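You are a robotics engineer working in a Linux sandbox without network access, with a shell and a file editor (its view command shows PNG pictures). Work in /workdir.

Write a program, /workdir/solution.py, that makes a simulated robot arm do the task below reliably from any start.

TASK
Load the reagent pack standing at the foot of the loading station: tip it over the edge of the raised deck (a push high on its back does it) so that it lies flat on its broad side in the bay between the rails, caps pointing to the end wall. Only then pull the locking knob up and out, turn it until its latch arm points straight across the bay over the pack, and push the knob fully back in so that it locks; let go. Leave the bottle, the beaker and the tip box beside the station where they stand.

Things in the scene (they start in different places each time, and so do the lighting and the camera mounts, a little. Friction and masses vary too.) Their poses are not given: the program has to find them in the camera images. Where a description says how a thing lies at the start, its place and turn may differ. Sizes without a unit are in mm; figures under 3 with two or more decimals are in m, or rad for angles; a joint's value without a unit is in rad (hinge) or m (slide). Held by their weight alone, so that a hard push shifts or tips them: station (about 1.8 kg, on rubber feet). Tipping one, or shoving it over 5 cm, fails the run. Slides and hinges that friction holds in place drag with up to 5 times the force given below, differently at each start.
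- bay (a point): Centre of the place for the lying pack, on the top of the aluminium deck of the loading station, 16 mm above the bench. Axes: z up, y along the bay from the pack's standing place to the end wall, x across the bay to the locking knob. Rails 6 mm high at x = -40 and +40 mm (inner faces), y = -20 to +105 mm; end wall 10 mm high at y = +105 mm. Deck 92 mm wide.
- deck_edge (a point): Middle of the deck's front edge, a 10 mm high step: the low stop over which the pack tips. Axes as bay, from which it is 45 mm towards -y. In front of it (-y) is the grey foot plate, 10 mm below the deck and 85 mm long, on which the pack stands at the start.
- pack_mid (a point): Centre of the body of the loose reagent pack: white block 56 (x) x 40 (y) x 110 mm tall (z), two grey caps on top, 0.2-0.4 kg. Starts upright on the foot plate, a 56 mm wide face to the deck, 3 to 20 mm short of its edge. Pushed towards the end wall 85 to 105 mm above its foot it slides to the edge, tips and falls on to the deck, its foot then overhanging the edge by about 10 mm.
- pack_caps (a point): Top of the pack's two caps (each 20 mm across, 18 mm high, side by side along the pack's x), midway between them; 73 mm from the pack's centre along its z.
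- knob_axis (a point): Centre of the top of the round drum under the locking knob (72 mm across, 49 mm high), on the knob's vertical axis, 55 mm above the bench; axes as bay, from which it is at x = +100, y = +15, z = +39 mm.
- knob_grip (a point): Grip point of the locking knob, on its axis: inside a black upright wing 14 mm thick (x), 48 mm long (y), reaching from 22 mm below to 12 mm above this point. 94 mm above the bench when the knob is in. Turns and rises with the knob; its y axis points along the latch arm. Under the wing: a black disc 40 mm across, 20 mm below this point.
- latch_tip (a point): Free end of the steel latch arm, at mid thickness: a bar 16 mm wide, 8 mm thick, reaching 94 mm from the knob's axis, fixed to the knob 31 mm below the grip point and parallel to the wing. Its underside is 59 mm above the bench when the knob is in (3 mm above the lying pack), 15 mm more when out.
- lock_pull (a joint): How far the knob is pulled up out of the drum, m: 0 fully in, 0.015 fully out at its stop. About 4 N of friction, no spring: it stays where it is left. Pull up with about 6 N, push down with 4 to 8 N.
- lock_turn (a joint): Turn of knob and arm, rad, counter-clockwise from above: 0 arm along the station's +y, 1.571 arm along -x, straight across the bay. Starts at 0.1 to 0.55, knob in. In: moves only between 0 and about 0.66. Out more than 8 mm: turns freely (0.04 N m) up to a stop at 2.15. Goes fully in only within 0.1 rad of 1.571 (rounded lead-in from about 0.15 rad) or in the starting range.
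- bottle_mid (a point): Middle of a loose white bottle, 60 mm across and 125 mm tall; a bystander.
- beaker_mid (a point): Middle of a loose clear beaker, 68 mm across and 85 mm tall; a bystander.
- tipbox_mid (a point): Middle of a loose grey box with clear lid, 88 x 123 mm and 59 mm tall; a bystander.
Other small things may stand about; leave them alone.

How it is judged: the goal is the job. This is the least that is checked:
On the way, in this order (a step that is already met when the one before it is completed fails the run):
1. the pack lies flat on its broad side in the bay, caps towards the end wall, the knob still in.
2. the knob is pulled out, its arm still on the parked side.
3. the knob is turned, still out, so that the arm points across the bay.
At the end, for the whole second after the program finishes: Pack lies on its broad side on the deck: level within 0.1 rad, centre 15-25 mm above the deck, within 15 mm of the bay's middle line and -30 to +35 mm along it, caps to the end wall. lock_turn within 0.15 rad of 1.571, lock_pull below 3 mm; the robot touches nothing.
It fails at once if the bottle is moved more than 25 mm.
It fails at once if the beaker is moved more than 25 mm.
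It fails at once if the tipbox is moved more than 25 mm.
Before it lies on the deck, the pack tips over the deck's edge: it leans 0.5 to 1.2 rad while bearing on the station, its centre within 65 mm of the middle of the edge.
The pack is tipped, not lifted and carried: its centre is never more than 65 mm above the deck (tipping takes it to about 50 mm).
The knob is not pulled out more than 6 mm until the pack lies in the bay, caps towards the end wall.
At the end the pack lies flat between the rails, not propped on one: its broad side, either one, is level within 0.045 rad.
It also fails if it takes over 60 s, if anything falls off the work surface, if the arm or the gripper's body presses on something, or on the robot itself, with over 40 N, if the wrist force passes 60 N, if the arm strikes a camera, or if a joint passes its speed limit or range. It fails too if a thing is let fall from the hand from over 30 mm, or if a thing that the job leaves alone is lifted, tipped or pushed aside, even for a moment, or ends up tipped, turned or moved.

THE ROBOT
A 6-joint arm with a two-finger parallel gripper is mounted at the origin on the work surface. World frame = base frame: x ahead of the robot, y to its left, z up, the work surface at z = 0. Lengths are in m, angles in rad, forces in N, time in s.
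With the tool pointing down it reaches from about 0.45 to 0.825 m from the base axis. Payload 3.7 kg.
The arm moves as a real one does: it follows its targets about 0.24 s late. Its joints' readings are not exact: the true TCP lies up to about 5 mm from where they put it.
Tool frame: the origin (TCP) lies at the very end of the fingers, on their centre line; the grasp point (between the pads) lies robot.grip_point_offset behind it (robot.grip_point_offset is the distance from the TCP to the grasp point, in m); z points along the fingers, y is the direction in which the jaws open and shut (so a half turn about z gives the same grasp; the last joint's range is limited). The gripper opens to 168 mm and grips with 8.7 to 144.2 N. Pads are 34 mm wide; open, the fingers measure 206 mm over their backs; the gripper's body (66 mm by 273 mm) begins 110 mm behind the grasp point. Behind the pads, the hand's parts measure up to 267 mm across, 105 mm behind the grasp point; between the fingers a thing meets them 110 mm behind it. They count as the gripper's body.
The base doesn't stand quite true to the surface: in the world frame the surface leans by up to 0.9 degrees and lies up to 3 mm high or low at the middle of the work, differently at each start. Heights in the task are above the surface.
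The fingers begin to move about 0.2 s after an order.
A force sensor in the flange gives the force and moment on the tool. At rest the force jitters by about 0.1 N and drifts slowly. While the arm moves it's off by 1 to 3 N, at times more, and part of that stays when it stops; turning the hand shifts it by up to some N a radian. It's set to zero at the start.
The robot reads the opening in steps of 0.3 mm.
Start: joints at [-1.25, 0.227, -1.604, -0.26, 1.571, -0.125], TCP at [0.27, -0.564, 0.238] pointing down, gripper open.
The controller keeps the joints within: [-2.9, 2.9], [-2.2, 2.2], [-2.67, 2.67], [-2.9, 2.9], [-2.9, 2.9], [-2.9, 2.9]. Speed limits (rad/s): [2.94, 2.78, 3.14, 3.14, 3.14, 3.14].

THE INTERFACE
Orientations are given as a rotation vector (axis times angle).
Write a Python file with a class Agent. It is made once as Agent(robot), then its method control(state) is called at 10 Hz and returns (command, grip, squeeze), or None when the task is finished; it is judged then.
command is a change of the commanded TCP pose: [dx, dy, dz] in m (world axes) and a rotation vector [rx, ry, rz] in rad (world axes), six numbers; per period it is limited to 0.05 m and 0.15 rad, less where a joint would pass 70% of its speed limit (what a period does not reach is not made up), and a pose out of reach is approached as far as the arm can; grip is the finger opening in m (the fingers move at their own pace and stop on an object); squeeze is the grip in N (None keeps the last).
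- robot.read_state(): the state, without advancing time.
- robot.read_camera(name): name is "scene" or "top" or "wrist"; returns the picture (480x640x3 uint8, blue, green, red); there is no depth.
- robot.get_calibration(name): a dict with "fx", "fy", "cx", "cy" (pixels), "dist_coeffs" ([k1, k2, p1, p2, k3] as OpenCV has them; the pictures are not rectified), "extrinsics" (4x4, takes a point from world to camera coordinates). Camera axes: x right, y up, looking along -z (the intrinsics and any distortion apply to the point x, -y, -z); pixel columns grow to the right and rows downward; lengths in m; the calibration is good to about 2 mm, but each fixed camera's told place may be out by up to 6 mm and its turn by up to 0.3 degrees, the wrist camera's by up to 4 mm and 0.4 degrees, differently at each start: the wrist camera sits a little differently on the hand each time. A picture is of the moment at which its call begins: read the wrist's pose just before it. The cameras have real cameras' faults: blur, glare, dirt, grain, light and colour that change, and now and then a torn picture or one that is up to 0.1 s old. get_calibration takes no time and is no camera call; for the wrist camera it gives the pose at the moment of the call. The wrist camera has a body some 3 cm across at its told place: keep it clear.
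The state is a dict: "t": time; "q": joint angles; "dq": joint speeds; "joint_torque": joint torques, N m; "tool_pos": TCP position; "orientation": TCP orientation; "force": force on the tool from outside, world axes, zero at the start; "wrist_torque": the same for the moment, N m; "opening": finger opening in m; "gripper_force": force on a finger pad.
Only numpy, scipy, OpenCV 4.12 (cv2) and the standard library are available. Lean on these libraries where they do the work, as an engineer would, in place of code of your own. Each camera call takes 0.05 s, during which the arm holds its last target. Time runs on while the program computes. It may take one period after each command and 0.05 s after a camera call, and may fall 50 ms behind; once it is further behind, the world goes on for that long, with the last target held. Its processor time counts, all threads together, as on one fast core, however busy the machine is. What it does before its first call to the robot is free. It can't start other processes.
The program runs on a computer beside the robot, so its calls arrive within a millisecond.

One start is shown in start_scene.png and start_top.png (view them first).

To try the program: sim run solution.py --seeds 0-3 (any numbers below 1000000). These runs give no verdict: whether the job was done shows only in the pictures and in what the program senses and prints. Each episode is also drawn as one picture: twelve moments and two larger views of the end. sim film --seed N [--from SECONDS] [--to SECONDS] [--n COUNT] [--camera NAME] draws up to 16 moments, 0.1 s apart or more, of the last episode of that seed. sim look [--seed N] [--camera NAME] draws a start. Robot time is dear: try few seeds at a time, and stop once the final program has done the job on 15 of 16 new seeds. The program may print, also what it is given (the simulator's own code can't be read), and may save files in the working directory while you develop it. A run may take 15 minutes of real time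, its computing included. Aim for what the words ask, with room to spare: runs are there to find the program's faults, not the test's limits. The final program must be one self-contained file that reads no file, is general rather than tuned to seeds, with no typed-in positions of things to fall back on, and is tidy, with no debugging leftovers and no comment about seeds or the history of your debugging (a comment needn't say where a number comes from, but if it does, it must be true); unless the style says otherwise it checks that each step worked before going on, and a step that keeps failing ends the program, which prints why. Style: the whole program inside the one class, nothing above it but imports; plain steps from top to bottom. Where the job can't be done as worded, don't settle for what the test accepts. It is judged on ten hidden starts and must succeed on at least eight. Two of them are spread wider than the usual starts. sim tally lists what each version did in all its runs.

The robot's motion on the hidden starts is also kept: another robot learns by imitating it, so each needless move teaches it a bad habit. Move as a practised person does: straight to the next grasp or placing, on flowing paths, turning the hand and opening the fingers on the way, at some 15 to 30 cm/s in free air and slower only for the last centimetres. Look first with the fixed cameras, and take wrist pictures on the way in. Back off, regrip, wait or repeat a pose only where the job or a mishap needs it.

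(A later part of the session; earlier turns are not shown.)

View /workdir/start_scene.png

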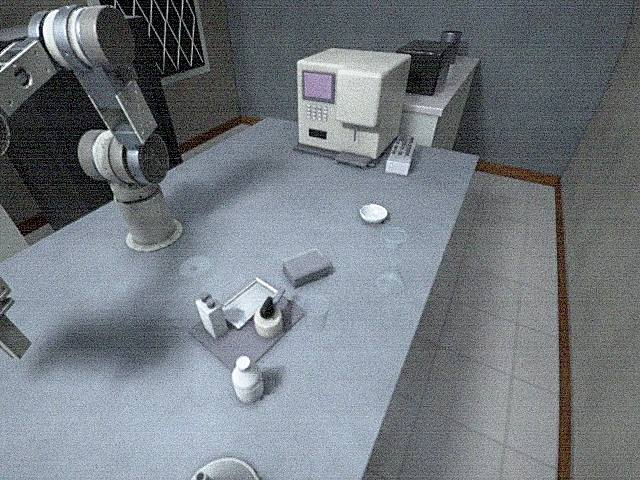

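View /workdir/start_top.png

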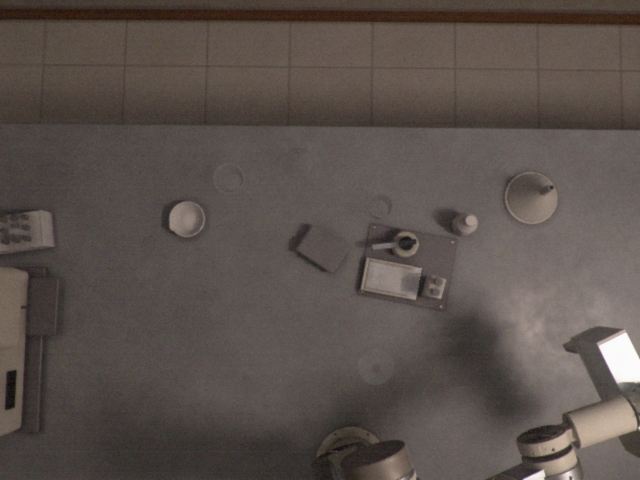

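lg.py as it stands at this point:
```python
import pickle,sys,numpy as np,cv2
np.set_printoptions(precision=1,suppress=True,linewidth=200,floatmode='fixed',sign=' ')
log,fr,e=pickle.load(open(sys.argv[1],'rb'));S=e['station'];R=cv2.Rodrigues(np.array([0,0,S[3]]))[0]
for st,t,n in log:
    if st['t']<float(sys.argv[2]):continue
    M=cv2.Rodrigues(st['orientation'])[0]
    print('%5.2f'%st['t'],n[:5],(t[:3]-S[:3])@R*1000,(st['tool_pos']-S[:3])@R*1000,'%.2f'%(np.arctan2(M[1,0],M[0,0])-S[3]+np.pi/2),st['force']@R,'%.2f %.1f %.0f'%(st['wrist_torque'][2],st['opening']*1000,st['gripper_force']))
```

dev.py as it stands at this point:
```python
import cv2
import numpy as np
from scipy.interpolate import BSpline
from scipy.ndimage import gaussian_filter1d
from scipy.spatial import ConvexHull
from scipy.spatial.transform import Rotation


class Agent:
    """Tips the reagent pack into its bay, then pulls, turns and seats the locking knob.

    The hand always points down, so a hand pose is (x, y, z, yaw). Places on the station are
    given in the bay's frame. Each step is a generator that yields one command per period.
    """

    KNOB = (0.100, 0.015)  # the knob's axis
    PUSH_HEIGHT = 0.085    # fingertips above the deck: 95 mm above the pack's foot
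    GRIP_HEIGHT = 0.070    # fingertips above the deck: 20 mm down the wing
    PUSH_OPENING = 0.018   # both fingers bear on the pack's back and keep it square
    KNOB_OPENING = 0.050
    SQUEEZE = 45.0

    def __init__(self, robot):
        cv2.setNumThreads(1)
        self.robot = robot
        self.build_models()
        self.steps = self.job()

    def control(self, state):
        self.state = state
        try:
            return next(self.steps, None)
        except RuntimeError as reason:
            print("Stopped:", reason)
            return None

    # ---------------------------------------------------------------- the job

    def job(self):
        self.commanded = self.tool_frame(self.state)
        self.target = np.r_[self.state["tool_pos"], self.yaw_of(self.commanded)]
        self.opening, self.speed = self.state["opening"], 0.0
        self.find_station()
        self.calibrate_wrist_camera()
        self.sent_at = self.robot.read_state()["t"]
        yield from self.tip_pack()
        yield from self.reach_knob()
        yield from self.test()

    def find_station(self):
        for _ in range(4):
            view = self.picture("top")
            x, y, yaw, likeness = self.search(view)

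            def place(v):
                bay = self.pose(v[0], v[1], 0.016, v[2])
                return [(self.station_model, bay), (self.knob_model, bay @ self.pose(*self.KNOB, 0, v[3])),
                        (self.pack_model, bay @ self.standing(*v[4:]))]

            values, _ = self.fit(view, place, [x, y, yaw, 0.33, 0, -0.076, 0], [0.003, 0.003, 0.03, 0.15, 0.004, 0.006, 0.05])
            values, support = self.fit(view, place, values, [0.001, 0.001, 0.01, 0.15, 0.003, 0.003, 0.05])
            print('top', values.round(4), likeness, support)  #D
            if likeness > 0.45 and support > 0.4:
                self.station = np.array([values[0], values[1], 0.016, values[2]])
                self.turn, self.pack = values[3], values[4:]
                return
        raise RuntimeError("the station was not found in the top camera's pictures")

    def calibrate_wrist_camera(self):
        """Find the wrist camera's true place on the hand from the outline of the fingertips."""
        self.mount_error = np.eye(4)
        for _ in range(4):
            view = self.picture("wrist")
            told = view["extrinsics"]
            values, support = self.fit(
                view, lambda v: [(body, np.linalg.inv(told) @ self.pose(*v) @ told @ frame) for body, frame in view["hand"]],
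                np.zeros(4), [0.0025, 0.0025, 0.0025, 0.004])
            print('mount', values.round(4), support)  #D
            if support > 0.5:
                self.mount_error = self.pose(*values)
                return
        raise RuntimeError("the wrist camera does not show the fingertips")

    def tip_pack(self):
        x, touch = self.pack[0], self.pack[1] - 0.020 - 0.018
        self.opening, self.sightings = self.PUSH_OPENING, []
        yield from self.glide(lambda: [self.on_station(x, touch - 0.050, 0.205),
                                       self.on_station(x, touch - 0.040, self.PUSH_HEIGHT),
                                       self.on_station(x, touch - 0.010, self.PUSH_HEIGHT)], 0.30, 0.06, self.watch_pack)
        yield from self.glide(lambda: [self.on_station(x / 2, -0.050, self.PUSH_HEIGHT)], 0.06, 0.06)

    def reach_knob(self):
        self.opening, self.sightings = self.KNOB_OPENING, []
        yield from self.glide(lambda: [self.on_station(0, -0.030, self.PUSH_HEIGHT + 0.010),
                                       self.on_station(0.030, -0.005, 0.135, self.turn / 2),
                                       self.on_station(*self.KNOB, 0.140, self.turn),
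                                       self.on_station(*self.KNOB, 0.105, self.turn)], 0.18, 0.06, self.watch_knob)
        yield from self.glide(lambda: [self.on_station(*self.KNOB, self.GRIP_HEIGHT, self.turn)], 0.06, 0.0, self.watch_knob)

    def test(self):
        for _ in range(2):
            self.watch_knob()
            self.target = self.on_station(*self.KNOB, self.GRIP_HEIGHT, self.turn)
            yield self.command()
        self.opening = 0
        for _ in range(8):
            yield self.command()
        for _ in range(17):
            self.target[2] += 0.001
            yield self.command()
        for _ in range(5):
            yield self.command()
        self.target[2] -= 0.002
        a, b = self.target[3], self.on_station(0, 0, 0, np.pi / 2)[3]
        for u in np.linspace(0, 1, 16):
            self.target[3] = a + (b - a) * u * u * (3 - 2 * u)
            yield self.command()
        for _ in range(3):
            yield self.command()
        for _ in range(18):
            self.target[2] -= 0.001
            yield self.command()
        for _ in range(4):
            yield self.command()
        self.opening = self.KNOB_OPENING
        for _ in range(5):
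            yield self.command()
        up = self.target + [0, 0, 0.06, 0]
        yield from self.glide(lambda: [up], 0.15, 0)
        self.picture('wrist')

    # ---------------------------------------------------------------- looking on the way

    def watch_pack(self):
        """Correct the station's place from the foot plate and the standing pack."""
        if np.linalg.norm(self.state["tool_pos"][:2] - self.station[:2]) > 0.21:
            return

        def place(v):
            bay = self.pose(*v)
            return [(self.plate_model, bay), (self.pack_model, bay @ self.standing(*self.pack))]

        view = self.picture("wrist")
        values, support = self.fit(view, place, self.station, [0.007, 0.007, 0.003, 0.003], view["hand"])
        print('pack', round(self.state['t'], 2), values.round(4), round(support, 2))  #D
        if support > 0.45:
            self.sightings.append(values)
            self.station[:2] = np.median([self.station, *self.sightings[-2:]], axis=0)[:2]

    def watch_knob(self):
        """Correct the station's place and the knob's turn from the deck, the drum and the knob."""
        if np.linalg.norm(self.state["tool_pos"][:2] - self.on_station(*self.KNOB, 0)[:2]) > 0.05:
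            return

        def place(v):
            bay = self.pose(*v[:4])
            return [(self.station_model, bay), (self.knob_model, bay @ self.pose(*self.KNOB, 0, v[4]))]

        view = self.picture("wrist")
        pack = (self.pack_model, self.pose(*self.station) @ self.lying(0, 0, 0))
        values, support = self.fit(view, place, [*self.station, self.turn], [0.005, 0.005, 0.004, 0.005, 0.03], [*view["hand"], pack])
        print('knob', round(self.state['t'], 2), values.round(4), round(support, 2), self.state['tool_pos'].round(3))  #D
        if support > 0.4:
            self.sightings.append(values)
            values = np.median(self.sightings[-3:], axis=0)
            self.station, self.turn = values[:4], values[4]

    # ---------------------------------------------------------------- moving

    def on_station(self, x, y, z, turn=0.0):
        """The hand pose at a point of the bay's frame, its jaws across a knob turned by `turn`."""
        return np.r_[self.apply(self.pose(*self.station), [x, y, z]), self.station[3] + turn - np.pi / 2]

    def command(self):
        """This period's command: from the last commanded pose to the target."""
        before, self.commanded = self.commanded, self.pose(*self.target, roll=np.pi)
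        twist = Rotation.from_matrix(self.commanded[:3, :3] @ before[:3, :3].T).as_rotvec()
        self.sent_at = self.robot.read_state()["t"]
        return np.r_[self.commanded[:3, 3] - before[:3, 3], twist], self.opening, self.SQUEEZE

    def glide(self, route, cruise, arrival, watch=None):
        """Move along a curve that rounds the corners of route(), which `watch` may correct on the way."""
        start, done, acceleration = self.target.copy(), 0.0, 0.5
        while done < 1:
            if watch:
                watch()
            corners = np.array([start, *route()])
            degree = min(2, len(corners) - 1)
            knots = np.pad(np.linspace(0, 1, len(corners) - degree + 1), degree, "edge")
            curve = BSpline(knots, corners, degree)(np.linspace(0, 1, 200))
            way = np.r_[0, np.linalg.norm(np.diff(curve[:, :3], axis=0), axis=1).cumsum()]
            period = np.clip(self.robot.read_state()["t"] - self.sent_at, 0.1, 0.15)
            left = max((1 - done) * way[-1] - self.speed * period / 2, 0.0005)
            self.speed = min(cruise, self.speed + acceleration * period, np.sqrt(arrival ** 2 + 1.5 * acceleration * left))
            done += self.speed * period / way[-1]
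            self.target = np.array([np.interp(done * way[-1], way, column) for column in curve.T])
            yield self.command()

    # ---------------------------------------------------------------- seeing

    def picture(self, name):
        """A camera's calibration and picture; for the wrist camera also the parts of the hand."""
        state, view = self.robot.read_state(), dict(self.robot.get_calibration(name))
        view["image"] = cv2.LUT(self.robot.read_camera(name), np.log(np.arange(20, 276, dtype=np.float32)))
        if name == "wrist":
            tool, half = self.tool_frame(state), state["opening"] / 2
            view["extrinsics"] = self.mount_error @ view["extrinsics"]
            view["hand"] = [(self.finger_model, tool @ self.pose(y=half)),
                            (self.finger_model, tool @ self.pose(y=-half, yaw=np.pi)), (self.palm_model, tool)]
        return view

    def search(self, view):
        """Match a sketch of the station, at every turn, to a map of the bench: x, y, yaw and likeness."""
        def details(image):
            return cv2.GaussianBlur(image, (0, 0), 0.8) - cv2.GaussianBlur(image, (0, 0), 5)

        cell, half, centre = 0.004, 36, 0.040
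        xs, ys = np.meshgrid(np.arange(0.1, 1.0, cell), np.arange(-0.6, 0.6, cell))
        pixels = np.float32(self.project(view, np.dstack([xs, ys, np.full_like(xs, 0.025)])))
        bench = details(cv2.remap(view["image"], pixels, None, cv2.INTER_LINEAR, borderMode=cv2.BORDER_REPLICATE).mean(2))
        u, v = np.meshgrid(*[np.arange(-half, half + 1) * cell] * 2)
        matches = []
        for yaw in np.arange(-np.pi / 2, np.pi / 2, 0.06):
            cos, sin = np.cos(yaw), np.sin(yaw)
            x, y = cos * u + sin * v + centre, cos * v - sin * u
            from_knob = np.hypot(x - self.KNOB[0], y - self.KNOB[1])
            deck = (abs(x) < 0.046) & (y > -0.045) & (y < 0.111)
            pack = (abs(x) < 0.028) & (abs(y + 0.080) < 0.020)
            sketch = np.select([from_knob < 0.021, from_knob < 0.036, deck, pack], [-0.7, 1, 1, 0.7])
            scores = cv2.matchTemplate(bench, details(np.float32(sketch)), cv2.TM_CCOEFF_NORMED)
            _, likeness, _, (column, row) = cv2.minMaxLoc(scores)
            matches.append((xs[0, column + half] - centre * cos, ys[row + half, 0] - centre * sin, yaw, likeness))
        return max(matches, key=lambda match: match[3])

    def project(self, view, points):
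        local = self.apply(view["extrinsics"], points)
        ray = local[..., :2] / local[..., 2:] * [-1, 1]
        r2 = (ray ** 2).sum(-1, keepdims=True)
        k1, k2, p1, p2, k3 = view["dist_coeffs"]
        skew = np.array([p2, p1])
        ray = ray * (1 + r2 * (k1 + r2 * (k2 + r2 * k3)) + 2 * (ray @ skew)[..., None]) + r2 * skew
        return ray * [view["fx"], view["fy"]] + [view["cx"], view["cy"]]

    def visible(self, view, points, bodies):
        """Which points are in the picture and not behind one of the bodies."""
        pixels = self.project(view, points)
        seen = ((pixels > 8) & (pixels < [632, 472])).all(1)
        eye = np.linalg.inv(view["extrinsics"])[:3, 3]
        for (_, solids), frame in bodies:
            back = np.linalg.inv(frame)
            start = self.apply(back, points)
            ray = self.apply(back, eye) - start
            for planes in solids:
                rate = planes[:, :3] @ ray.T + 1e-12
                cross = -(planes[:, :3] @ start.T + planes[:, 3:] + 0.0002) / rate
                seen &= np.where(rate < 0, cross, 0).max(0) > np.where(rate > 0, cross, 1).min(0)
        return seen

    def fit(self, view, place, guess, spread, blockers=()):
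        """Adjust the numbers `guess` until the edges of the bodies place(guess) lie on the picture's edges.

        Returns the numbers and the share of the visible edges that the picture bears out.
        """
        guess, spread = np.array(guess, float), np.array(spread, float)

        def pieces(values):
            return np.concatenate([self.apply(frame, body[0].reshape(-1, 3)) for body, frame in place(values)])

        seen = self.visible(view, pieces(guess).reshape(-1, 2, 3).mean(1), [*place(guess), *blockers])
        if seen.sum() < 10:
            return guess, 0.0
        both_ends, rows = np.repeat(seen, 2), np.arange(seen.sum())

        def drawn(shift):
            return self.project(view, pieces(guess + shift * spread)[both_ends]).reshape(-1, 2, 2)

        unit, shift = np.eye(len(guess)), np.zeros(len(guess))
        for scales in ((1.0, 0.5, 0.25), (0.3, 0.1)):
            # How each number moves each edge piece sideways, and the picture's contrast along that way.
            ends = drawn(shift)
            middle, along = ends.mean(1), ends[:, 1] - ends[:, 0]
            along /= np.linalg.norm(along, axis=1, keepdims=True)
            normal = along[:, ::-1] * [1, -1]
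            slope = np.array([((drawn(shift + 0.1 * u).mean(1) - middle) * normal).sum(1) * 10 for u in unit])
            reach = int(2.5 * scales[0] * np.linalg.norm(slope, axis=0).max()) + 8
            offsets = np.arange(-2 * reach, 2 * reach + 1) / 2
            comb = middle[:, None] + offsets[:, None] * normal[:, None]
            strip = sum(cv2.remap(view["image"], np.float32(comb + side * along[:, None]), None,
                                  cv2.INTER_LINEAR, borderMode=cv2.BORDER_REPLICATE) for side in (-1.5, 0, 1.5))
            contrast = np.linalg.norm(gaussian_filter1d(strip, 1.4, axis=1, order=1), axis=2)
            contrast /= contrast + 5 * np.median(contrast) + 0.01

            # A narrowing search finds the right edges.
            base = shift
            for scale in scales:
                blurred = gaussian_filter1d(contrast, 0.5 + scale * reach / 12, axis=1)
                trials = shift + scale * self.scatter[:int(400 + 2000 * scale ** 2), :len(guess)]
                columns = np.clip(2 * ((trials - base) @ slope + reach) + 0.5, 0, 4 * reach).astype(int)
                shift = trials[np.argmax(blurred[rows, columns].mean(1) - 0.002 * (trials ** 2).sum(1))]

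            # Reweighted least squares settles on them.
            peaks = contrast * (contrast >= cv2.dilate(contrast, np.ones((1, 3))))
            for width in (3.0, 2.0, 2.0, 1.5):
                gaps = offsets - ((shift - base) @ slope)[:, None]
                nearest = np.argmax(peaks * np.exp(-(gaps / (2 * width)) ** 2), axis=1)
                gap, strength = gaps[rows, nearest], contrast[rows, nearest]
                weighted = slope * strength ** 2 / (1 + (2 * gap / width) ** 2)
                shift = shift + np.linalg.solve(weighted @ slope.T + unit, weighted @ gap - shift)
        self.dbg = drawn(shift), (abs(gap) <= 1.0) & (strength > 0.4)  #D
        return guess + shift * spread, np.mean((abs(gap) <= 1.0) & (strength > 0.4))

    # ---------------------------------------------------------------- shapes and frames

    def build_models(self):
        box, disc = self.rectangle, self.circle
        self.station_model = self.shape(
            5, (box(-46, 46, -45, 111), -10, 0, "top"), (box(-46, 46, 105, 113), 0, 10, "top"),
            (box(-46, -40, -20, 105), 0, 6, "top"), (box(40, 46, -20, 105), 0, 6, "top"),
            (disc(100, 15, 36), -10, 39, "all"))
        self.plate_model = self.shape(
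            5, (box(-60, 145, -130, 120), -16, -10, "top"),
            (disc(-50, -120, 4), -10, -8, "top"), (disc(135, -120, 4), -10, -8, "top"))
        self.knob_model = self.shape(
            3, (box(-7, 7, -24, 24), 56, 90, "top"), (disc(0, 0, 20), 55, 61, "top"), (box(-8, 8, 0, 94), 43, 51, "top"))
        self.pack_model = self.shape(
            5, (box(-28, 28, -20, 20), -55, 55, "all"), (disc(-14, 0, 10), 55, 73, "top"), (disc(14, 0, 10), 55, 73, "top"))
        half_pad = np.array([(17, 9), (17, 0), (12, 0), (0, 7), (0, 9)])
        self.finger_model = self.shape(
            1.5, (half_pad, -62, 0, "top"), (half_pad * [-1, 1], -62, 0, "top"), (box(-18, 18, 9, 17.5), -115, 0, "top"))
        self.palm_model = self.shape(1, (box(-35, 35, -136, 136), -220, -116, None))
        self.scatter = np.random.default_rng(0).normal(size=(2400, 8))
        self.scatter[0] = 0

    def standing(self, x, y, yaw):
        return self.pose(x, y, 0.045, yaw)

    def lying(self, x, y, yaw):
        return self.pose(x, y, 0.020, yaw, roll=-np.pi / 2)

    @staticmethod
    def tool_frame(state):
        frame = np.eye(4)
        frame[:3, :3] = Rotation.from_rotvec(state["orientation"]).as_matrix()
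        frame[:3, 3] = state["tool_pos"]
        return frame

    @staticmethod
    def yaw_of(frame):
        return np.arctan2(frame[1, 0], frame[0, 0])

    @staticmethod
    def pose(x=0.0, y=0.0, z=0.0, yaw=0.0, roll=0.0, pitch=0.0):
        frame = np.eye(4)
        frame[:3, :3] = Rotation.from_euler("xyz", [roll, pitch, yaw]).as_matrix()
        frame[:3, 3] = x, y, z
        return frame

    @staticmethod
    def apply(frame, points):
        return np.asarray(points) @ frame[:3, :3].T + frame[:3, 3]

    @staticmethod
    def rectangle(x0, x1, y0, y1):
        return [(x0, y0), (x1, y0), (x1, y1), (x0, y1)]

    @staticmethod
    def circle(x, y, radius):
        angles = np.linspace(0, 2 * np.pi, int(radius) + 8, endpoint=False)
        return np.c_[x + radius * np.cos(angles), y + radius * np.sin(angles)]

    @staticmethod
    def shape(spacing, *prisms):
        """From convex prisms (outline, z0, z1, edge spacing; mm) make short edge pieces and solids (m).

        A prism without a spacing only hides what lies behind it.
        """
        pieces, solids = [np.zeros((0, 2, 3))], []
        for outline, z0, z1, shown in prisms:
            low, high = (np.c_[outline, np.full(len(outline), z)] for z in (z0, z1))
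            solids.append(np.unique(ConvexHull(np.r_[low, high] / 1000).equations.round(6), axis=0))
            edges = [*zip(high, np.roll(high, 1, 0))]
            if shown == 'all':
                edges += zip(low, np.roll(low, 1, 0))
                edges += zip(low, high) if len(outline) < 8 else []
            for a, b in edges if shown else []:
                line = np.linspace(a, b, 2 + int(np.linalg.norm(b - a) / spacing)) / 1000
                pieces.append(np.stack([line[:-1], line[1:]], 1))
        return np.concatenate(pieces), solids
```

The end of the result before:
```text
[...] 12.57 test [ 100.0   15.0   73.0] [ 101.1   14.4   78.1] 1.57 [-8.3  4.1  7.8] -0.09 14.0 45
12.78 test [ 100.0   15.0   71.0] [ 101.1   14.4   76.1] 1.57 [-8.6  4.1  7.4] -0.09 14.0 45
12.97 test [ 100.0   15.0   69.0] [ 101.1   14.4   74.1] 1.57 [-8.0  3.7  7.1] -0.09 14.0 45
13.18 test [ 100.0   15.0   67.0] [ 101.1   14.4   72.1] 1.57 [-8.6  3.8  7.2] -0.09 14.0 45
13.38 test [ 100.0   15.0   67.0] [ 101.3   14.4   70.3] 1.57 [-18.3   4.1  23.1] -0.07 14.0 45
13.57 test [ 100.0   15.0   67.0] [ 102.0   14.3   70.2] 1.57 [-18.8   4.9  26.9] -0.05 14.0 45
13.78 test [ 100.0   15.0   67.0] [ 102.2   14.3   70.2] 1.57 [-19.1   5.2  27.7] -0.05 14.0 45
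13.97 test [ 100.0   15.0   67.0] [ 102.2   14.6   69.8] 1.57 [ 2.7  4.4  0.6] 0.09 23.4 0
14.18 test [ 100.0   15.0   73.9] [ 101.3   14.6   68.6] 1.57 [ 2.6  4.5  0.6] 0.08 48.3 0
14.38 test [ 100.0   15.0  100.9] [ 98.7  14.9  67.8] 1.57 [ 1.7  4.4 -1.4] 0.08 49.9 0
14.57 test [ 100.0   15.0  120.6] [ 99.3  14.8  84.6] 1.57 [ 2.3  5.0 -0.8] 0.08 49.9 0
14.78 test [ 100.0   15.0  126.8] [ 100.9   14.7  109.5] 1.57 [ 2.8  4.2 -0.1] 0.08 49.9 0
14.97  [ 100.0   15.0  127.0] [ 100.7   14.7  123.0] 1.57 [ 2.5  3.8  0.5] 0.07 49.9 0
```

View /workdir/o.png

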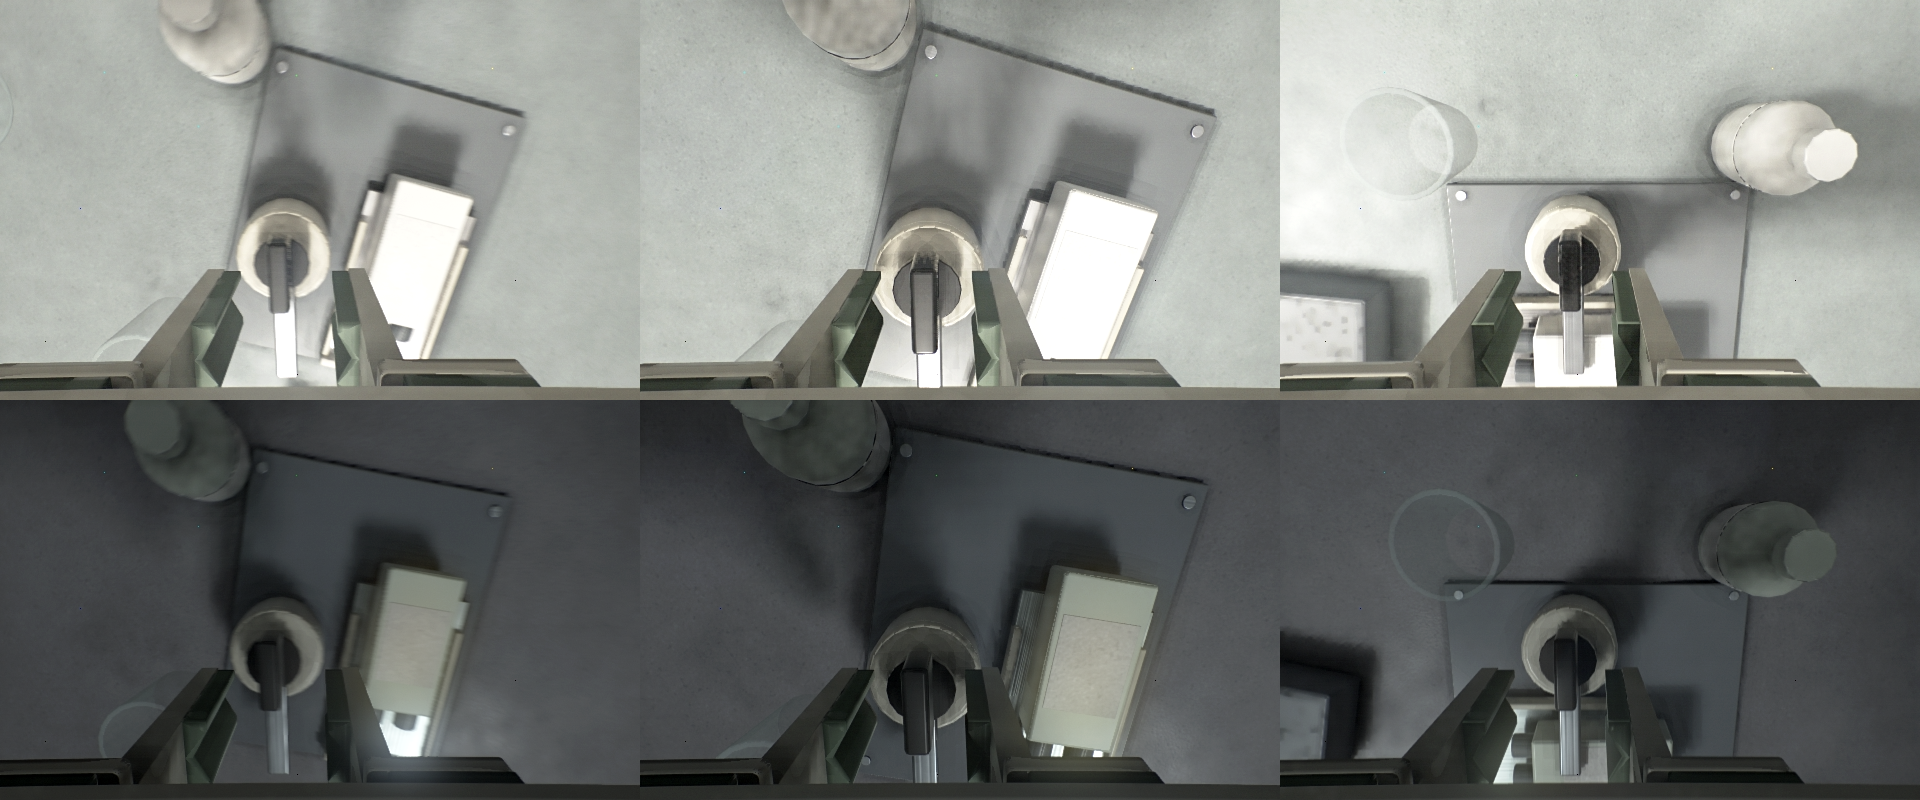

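```bash
cd /workdir; python3 - <<'E'
s=open('dev.py').read()
def sub(a,b,new):
    global s
    i=s.index(a);j=s.index(b,i);s=s[:i]+new+s[j:]
s=s.replace("SQUEEZE = 45.0","STROKE = 0.015         # the knob's travel\n    SQUEEZE = 90.0         # firm enough to keep the station level against a stiff knob")
s=s.replace("        yield from self.test()\n","""        yield from self.grip_knob()
        for _ in range(3):
            yield from self.pull_knob()
            yield from self.turn_knob()
            if (yield from self.seat_knob()):
                break
        else:
            raise RuntimeError("the knob does not go back in")
        yield from self.let_go()
""")
sub("    def test(self)","    # ---------------------------------------------------------------- looking",'''    def grip_knob(self):
        view = self.picture("wrist")
        bay = self.pose(*self.station)
        values, support = self.fit(view, lambda v: [(self.pack_model, bay @ self.lying(*v))], [self.pack[0], 0, 0], [0.005, 0.008, 0.04], view["hand"])
        print('lying', values.round(4), round(support, 2))  #D
        self.pack = values
        yield self.command()
        self.opening = 0.0
        yield from self.hold_until(lambda: self.state["gripper_force"] > self.SQUEEZE / 2, 1.5)
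        if abs(self.state["opening"] - 0.014) > 0.003:
            raise RuntimeError("the fingers did not close on the knob's wing")
        self.knob_in = self.state["tool_pos"][2]

    def pull_knob(self):
        while self.target[2] < self.knob_in + self.STROKE:
            self.target[2] = min(self.target[2] + 0.003, self.knob_in + self.STROKE)
            yield self.command()
        yield from self.hold_until(lambda: self.pulled() > self.STROKE - 0.002, 1.0)
        station, support = self.sight_station()
        print('pulled', self.pulled(), (station - self.station).round(4), round(support, 2))  #D

    def turn_knob(self):
        start, end = self.target[3], self.on_station(*self.KNOB, 0, np.pi / 2)[3]
        for share in np.linspace(0, 1, 4 + int(abs(end - start) / 0.11))[1:]:
            self.target[3] = start + (end - start) * share ** 2 * (3 - 2 * share)
            # Ease the pull, so that the station stands firmly on its feet while the knob turns.
            self.target[2] = max(self.target[2] + 6e-5 * min(self.state["force"][2] + 2, 0), self.knob_in + self.STROKE - 0.0025)
            self.give_way()
            yield self.command()
        yield from self.hold_until(lambda: abs(self.yaw_of(self.tool_frame(self.state)) - end) < 0.05, 1.0)
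        station, support = self.sight_station()
        print('turned', self.pulled(), (station - self.station).round(4), round(support, 2))  #D

    def seat_knob(self):
        drag = []
        for _ in range(25):
            push = self.state["force"][2]
            if 0.002 < self.pulled() < 0.011:
                drag.append(push)
            if push > 30 or (drag and self.pulled() < 0.002 and push > np.median(drag) + 3):
                break
            self.target[2] -= np.clip((self.target[2] - self.knob_in + 0.001) / 2, 0.0002, 0.003)
            self.give_way()
            yield self.command()
        print('seated', self.pulled(), np.median(drag), push)  #D
        self.target[2] = max(self.target[2], self.state["tool_pos"][2] - 0.001)
        return self.pulled() < 0.002

    def let_go(self):
        self.opening, self.speed = self.KNOB_OPENING, 0.0
        yield from self.hold_until(lambda: self.state["opening"] > 0.018, 1.5)
        above = self.target + [0, 0, 0.050, 0]
        yield from self.glide(lambda: [above], 0.15, 0.0)
        yield from self.hold_until(lambda: self.state["tool_pos"][2] > above[2] - 0.005, 1.0)
        self.picture('wrist')  #D

    def pulled(self):
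        return self.state["tool_pos"][2] - self.knob_in

    def hold_until(self, condition, patience):
        deadline = self.state["t"] + patience
        while not condition() and self.state["t"] < deadline:
            yield self.command()
        return condition()

    def give_way(self):
        """Yield a little to sideways force beyond what the sensor's drift explains."""
        force = self.state["force"][:2]
        self.target[:2] += 3e-5 * (force - np.clip(force, -5, 5))

    def sight_station(self):
        """The station's pose, and its support, while the hand holds the knob."""
        view, tool = self.picture("wrist"), self.tool_frame(self.state)
        knob = self.pose(*tool[:3, 3] - [0, 0, self.GRIP_HEIGHT], self.yaw_of(tool) + np.pi / 2)
        blockers = [*view["hand"], (self.knob_model, knob), (self.pack_model, self.pose(*self.station) @ self.lying(*self.pack))]
        return self.fit(view, lambda v: [(self.station_model, self.pose(*v)), (self.plate_model, self.pose(*v))],
                        self.station, [0.003, 0.003, 0.005, 0.03], blockers)

''')
s=s.replace('''(disc(100, 15, 36), -10, 39, "all"))''','''(disc(100, 15, 36), -10, 37, "all"))''')
sub("        self.plate_model = ","        self.knob_model =",'''        self.plate_model = self.shape(
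            10, (box(-62, 148, -130, 122), -16, -10, "top"),
            *[(disc(x, y, 4), -10, -8, "top") for x in (-50, 136) for y in (-118, 110)])
''')
s=s.replace("return [(self.station_model, bay), (self.knob_model, bay @ self.pose(*self.KNOB, 0, v[4]))]","return [(self.station_model, bay), (self.plate_model, bay), (self.knob_model, bay @ self.pose(*self.KNOB, 0, v[4]))]")
s=s.replace('''for column in curve.T])
            yield self.command()
''','''for column in curve.T])
            yield self.command()
            if (1 - done) * way[-1] < arrival * period:
                return
''')
open('dev.py','w').write(s)
E
cat > sm.py <<'E'
import pickle,re,numpy as np,cv2
o=[]
txt=open('out.txt').read()
for sd,f in re.findall(r'seed (\d+):.*?(d/r_\d+.pkl)',txt,re.S):
    log,fr,e=pickle.load(open(f,'rb'))
    g=lambda n:np.array([np.r_[st['force'],st['wrist_torque'][2],st['tool_pos'][2]] for st,t,k in log if k==n] or [np.zeros(5)])
    p,t,s=g('pull_knob'),g('turn_knob'),np.r_[g('seat_knob'),g('let_go')]
    print(sd,f,'grip',p[0,:3].round(0),'pull %.1f | turn fz %.1f..%.1f tq %.2f out %.1f..%.1f| seat fz %.1f lat %.1f'%(p[:,2].min(),t[5:,2].min(initial=99),t[:,2].max(),t[:,3].min(),(t[:,4].min()-p[0,4])*1e3,(t[:,4].max()-p[0,4])*1e3,s[:,2].max(),np.hypot(*s[:,:2].T).max()))
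    t0=[st['t'] for st,t,k in log if k=='pull_knob'];t0=t0[0] if t0 else 99
    a=[x for x in fr if x[1]['t']<t0][-1][3]
    im=np.hstack([cv2.normalize(x,None,0,255,cv2.NORM_MINMAX) for x in(a[110:400,210:570],fr[-1][3][110:400,150:430])]);cv2.putText(im,sd,(5,20),0,.7,(0,0,255),2);o.append(im)
while len(o)%3:o.append(o[0]*0)
cv2.imwrite('o.png',np.vstack([np.hstack(o[i:i+3]) for i in range(0,len(o),3)]))
E
cat dev.py wrap.py > run.py; sim run run.py --seeds 0-5 > out.txt; grep -v -e '^    knob' -e '^    pack' -e drawn -e printed -e mount out.txt; python3 sm.py;  python3 lg.py $(grep -o 'd/r_.*pkl' out.txt | head -1) 6
```

View /workdir/o.png

```text
seed 0: ran (13.93 s, 0.08 s of it while the program computed)
  peaks (forces smoothed over 0.04 s; joint_speed as a share of its limit): {'wrist_N': 14.25, 'joint_speed': 0.42}
    top [ 0.4855  0.0644  0.3442  0.2782  0.0052 -0.076   0.0303] 0.6339369416236877 0.7087227414330218
    lying [ 0.0049 -0.0099  0.0035] 0.68
    pulled 0.014449545820958809 [0.0001 0.0004 0.0016 0.    ] 0.48
    turned 0.015053604527414513 [ 0.0006 -0.0002  0.0004  0.0034] 0.45
    seated 0.0008007074940943743 10.94570080440286 10.562415899416171
    d/r_1799215875727.pkl
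seed 1: ran (14.17 s, 0.07 s of it while the program computed)
  peaks (forces smoothed over 0.04 s; joint_speed as a share of its limit): {'wrist_N': 16.46, 'joint_speed': 0.43}
    top [ 0.4162  0.1195  0.2217  0.1904  0.0024 -0.0756  0.0552] 0.7328473329544067 0.740983606557377
    lying [-0.0005 -0.0093  0.0335] 0.58
    pulled 0.014210925174949304 [-0.0009  0.0003  0.0018 -0.0013] 0.53
    turned 0.014888940775527729 [-0.0009 -0.0006 -0.0025  0.0013] 0.47
    seated -0.00012060817344490549 7.077728492751969 6.627292444829731
    d/r_1799215878351.pkl
seed 2: ran (17.41 s, 0.11 s of it while the program computed)
  peaks (forces smoothed over 0.04 s; joint_speed as a share of its limit): {'wrist_N': 17.84, 'joint_speed': 0.42}
    top [ 0.5891 -0.0857 -0.291   0.2361  0.0022 -0.0756 -0.112 ] 0.6938208341598511 0.7091194968553459
    lying [ 0.0002 -0.0089  0.0244] 0.68
    pulled 0.014363851919824394 [-0.0004  0.0007  0.0008 -0.0013] 0.47
    turned 0.015060668097282764 [ 0.0009 -0.     -0.0008  0.0002] 0.57
    seated 0.0027657042776926127 10.841517988411507 11.058136751109345
    pulled 0.014256485538712435 [-0.002   0.0006 -0.0007  0.0036] 0.56
    turned 0.014925461607615348 [-0.002   0.0006 -0.0007  0.0032] 0.65
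    seated 0.0016691937118960554 10.883169794463766 10.774168213272706
    d/r_1799215880509.pkl
seed 3: ran (13.71 s, 0.11 s of it while the program computed)
  peaks (forces smoothed over 0.04 s; joint_speed as a share of its limit): {'wrist_N': 15.86, 'joint_speed': 0.4}
    top [ 0.4523  0.0308  0.0537  0.4145 -0.0045 -0.0792 -0.0437] 0.7096135020256042 0.7350157728706624
    lying [-0.0067 -0.0094 -0.0055] 0.47
    pulled 0.013209718131683534 [ 0.0007  0.0003  0.0021 -0.0031] 0.46
    turned 0.015216999969722186 [ 0.0023  0.0007  0.0019 -0.0053] 0.54
    seated -4.762405313608886e-05 10.544438569731291 10.237481984095018
    d/r_1799215876328.pkl
seed 4: ran (12.82 s, 0.07 s of it while the program computed)
  peaks (forces smoothed over 0.04 s; joint_speed as a share of its limit): {'wrist_N': 14.23, 'joint_speed': 0.4}
    top [ 0.4833  0.0079 -0.2995  0.4988  0.002  -0.0789 -0.0394] 0.7317983508110046 0.6850393700787402
    lying [-0.0021 -0.0044  0.0121] 0.64
    pulled 0.013847088205711386 [-0.0009  0.0001  0.001   0.0012] 0.5
    turned 0.014752630110631756 [-0.0011 -0.001   0.0036  0.0238] 0.45
    seated 5.622680000469393e-06 3.9778105379278745 7.001089375217446
    d/r_1799215894900.pkl
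seed 5: ran (14.1 s, 0.1 s of it while the program computed)
  peaks (forces smoothed over 0.04 s; joint_speed as a share of its limit): {'wrist_N': 18.59, 'joint_speed': 0.41}
    top [ 0.458   0.1232 -0.1609  0.1333 -0.0038 -0.0801 -0.0563] 0.7363172769546509 0.7932203389830509
    lying [-0.0063 -0.0062  0.0132] 0.79
    pulled 0.014276643955852139 [0.0001 0.0003 0.0033 0.0011] 0.51
    turned 0.014632719524184629 [ 0.0006  0.     -0.0005  0.0054] 0.55
    seated -0.00014780973270898945 10.797776851315916 15.152359861951616
    d/r_1799215896710.pkl
6 run
0 d/r_1799215875727.pkl grip [-2.  1.  1.] pull -14.4 | turn fz -10.7..-0.6 tq -0.22 out 14.4..15.1| seat fz 11.5 lat 13.8
1 d/r_1799215878351.pkl grip [ 1.  2. -0.] pull -10.2 | turn fz -8.6..2.8 tq -0.18 out 14.2..15.0| seat fz 12.6 lat 12.9
2 d/r_1799215880509.pkl grip [ 3. -2. -3.] pull -14.7 | turn fz -14.1..-6.7 tq -0.22 out 14.3..15.1| seat fz 11.6 lat 14.2
3 d/r_1799215876328.pkl grip [-4. -0.  4.] pull -14.8 | turn fz -10.0..-6.6 tq -0.13 out 13.2..15.3| seat fz 14.3 lat 11.6
4 d/r_1799215894900.pkl grip [-6.  2.  7.] pull -7.2 | turn fz -6.6..3.1 tq -0.10 out 13.8..14.9| seat fz 9.5 lat 9.4
5 d/r_1799215896710.pkl grip [-1. -1.  3.] pull -14.4 | turn fz -6.3..2.7 tq -0.12 out 14.3..14.7| seat fz 17.4 lat 9.2
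 6.08 grip_ [ 100.0   15.0   70.0] [ 100.1   14.6   71.6] 0.28 [-0.7  1.2 -0.5] 0.01 49.9 0
 6.18 grip_ [ 100.0   15.0   70.0] [ 100.3   14.6   71.5] 0.28 [-0.9  0.9 -0.1] 0.01 49.9 0
 6.28 grip_ [ 100.0   15.0   70.0] [ 100.3   14.6   71.3] 0.28 [-1.1  0.9 -0.5] 0.01 40.4 0
 6.38 grip_ [ 100.0   15.0   70.0] [ 100.2   14.6   71.0] 0.28 [-0.7  0.8 -0.3] 0.01 25.5 0
 6.48 pull_ [ 100.0   15.0   73.0] [ 100.2   14.6   70.8] 0.28 [-1.1  1.3  0.7] -0.04 13.7 90
 6.58 pull_ [ 100.0   15.0   76.0] [ 100.2   14.6   70.8] 0.28 [-1.3  1.1  2.0] -0.04 13.7 90
 6.68 pull_ [ 100.0   15.0   79.0] [ 100.0   14.6   70.9] 0.28 [ 7.4 -1.6 -4.2] -0.02 13.7 90
 6.78 pull_ [ 100.0   15.0   82.0] [ 98.3  15.1  71.0] 0.28 [  1.3   0.6 -13.9] 0.06 13.7 90
 6.88 pull_ [ 100.0   15.0   85.0] [ 97.6  15.3  72.9] 0.28 [ -1.2   1.1 -13.8] 0.08 13.7 90
 6.98 pull_ [ 100.0   15.0   85.8] [ 97.9  15.2  76.4] 0.28 [ -4.3   1.6 -14.4] 0.05 13.7 90
 7.08 pull_ [ 100.0   15.0   85.8] [ 98.8  14.9  80.5] 0.28 [ -3.6   1.4 -14.0] -0.00 13.7 90
 7.18 pull_ [ 100.0   15.0   85.8] [ 99.6  14.7  83.7] 0.28 [ -3.8   1.8 -13.4] -0.04 13.7 90
 7.28 turn_ [ 100.0   15.0   85.1] [ 99.8  14.6  85.3] 0.28 [ -3.4   1.4 -13.9] -0.05 13.7 90
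 7.43 turn_ [ 100.0   15.0   84.4] [ 99.8  14.6  85.8] 0.28 [ -3.5   0.8 -14.2] -0.06 13.7 90
 7.53 turn_ [ 100.0   15.0   83.7] [ 99.8  14.6  85.8] 0.28 [ -3.3   1.3 -14.1] -0.21 13.7 90
 7.63 turn_ [ 100.0   15.0   83.3] [ 99.8  14.6  85.8] 0.31 [ -4.8   1.8 -14.3] -0.21 13.7 90
 7.73 turn_ [ 100.0   15.0   83.3] [ 100.3   14.5   85.9] 0.35 [ -4.6   2.8 -13.0] -0.22 13.7 90
 7.83 turn_ [ 99.9  15.0  83.3] [ 100.7   14.3   85.9] 0.43 [-7.4  2.9 -7.3] -0.22 13.7 90
 7.93 turn_ [ 99.8  15.1  83.3] [ 101.0   14.3   85.8] 0.52 [-7.9  3.5 -7.2] -0.22 13.7 90
 8.03 turn_ [ 99.7  15.1  83.3] [ 101.1   14.2   85.8] 0.63 [-9.9  2.3 -5.9] -0.21 13.7 90
 8.13 turn_ [ 99.5  15.2  83.3] [ 101.1   14.2   85.8] 0.76 [-11.2   2.1  -4.7] -0.20 13.7 90
 8.23 turn_ [ 99.3  15.3  83.3] [ 101.2   14.2   85.8] 0.89 [-11.9   1.6  -2.4] -0.19 13.7 90
 8.33 turn_ [ 99.1  15.3  83.3] [ 101.2   14.2   85.8] 1.02 [-12.4   0.0  -0.9] -0.19 13.7 90
 8.43 turn_ [ 98.9  15.4  83.3] [ 101.2   14.2   85.8] 1.15 [-12.9   0.2  -0.6] -0.18 13.7 90
 8.53 turn_ [ 98.8  15.4  83.3] [ 101.1   14.2   85.8] 1.27 [-9.1  0.1 -4.5] -0.17 13.7 90
 8.63 turn_ [ 98.8  15.4  83.3] [ 101.0   14.2   85.9] 1.37 [-6.9 -2.7 -7.9] -0.15 13.7 90
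 8.73 turn_ [ 98.8  15.4  83.3] [ 101.0   14.2   85.9] 1.46 [-3.4 -3.1 -9.5] -0.15 13.7 90
 8.83 turn_ [ 98.8  15.4  83.3] [ 100.9   14.3   85.9] 1.51 [ -3.9  -2.7 -10.7] -0.13 13.7 90
 8.93 seat_ [ 98.8  15.4  80.3] [ 100.9   14.3   85.9] 1.54 [-3.5 -2.7 -9.3] -0.13 13.7 90
 9.08 seat_ [ 98.8  15.4  77.3] [ 100.8   14.4   85.9] 1.56 [-3.7 -3.4 -7.5] -0.12 13.7 90
 9.18 seat_ [ 98.7  15.5  74.3] [ 101.0   14.3   85.7] 1.57 [-10.4  -1.7   5.3] -0.13 13.7 90
 9.28 seat_ [ 98.4  15.5  72.1] [ 101.0   14.3   84.3] 1.57 [-13.8  -0.7  11.4] -0.13 13.7 90
 9.38 seat_ [ 98.3  15.6  70.9] [ 101.0   14.3   81.7] 1.57 [-12.2  -0.7  10.5] -0.14 13.7 90
 9.48 seat_ [ 98.1  15.7  70.4] [ 101.0   14.3   79.1] 1.57 [-10.8  -1.6  10.5] -0.14 13.7 90
 9.58 seat_ [ 98.0  15.7  70.1] [ 101.0   14.4   77.0] 1.57 [-10.1  -1.5  10.8] -0.13 13.7 90
 9.68 seat_ [ 97.9  15.7  69.9] [ 101.0   14.4   75.7] 1.57 [-9.4 -2.2 10.7] -0.13 13.7 90
 9.78 seat_ [ 97.9  15.7  69.7] [ 101.0   14.4   75.0] 1.57 [-9.1 -2.3 10.6] -0.14 13.7 90
 9.88 seat_ [ 97.8  15.8  69.5] [ 101.0   14.4   74.6] 1.57 [-8.6 -2.4 10.7] -0.14 13.7 90
 9.98 seat_ [ 97.7  15.8  69.3] [ 101.0   14.4   74.4] 1.57 [-8.4 -2.4 11.0] -0.14 13.7 90
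10.08 seat_ [ 97.7  15.8  69.1] [ 100.9   14.4   74.2] 1.57 [-7.9 -2.1 11.0] -0.14 13.7 90
10.18 seat_ [ 97.6  15.8  68.9] [ 100.9   14.4   74.0] 1.57 [-7.5 -2.4 10.9] -0.14 13.7 90
10.28 seat_ [ 97.6  15.8  68.7] [ 100.9   14.4   73.9] 1.57 [-7.1 -2.5 11.0] -0.13 13.7 90
10.38 seat_ [ 97.6  15.8  68.5] [ 100.9   14.4   73.7] 1.57 [-7.3 -2.5 11.1] -0.13 13.7 90
10.48 seat_ [ 97.6  15.8  68.3] [ 100.9   14.4   73.5] 1.57 [-6.7 -2.4 11.0] -0.13 13.7 90
10.58 seat_ [ 97.6  15.8  68.1] [ 100.9   14.4   73.3] 1.57 [-6.7 -2.5 10.9] -0.14 13.7 90
10.68 seat_ [ 97.6  15.8  67.9] [ 100.9   14.4   73.2] 1.57 [-6.3 -2.5 11.1] -0.13 13.7 90
10.78 seat_ [ 97.5  15.8  67.7] [ 100.9   14.4   73.0] 1.57 [-6.7 -2.6 11.2] -0.13 13.7 90
10.88 seat_ [ 97.5  15.8  67.5] [ 100.9   14.4   72.8] 1.57 [-6.5 -2.3 11.5] -0.14 13.7 90
10.98 seat_ [ 97.5  15.8  67.3] [ 100.9   14.4   72.6] 1.57 [-6.1 -2.4 11.0] -0.13 13.7 90
11.08 seat_ [ 97.5  15.8  67.1] [ 100.9   14.4   72.4] 1.57 [-6.4 -2.6 10.6] -0.13 13.7 90
11.18 seat_ [ 97.5  15.8  66.9] [ 100.9   14.4   72.2] 1.57 [-6.4 -2.4 10.5] -0.13 13.7 90
11.28 seat_ [ 97.5  15.9  66.7] [ 100.9   14.4   72.0] 1.57 [-6.7 -2.5 10.4] -0.13 13.7 90
11.38 seat_ [ 97.5  15.9  66.5] [ 100.9   14.4   71.8] 1.57 [-6.9 -2.3 10.6] -0.12 13.7 90
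11.48 let_g [ 97.5  15.9  70.6] [ 100.9   14.4   71.6] 1.57 [-6.6 -2.2 10.3] -0.13 13.7 90
11.58 let_g [ 97.5  15.9  70.6] [ 100.9   14.4   71.5] 1.57 [-5.8 -2.5 10.1] -0.13 13.7 90
11.68 let_g [ 97.5  15.9  70.6] [ 100.7   14.5   71.6] 1.57 [ 4.2 -5.4  1.4] -0.12 13.7 90
11.78 let_g [ 97.5  15.9  75.6] [ 98.8  15.2  71.0] 1.57 [-6.9 -1.7 -0.3] 0.06 23.4 0
11.88 let_g [ 97.5  15.9  85.6] [ 98.2  15.4  71.2] 1.57 [-6.8 -1.7 -0.2] 0.06 38.3 0
11.98 let_g [  97.5   15.9  100.6] [ 96.9  15.8  71.7] 1.57 [-7.0 -1.6 -1.2] 0.06 48.3 0
12.08 let_g [  97.5   15.9  110.3] [ 96.3  15.9  75.9] 1.57 [-7.1 -1.2 -1.5] 0.06 49.9 0
12.18 let_g [  97.5   15.9  116.7] [ 96.8  15.6  85.5] 1.57 [-7.1 -1.2 -1.3] 0.06 49.9 0
12.28 let_g [  97.5   15.9  119.0] [ 97.9  15.3  97.8] 1.57 [-7.2 -1.3 -0.2] 0.07 49.9 0
12.38 let_g [  97.5   15.9  120.6] [  98.5   15.2  108.2] 1.57 [-7.7 -1.1  0.2] 0.06 49.9 0
12.48 let_g [  97.5   15.9  120.6] [  98.4   15.2  114.6] 1.57 [-6.5 -1.2  0.8] 0.06 49.9 0
12.58  [  97.5   15.9  120.6] [  97.8   15.3  117.6] 1.57 [-6.8 -1.0 -0.2] 0.06 49.9 0
```

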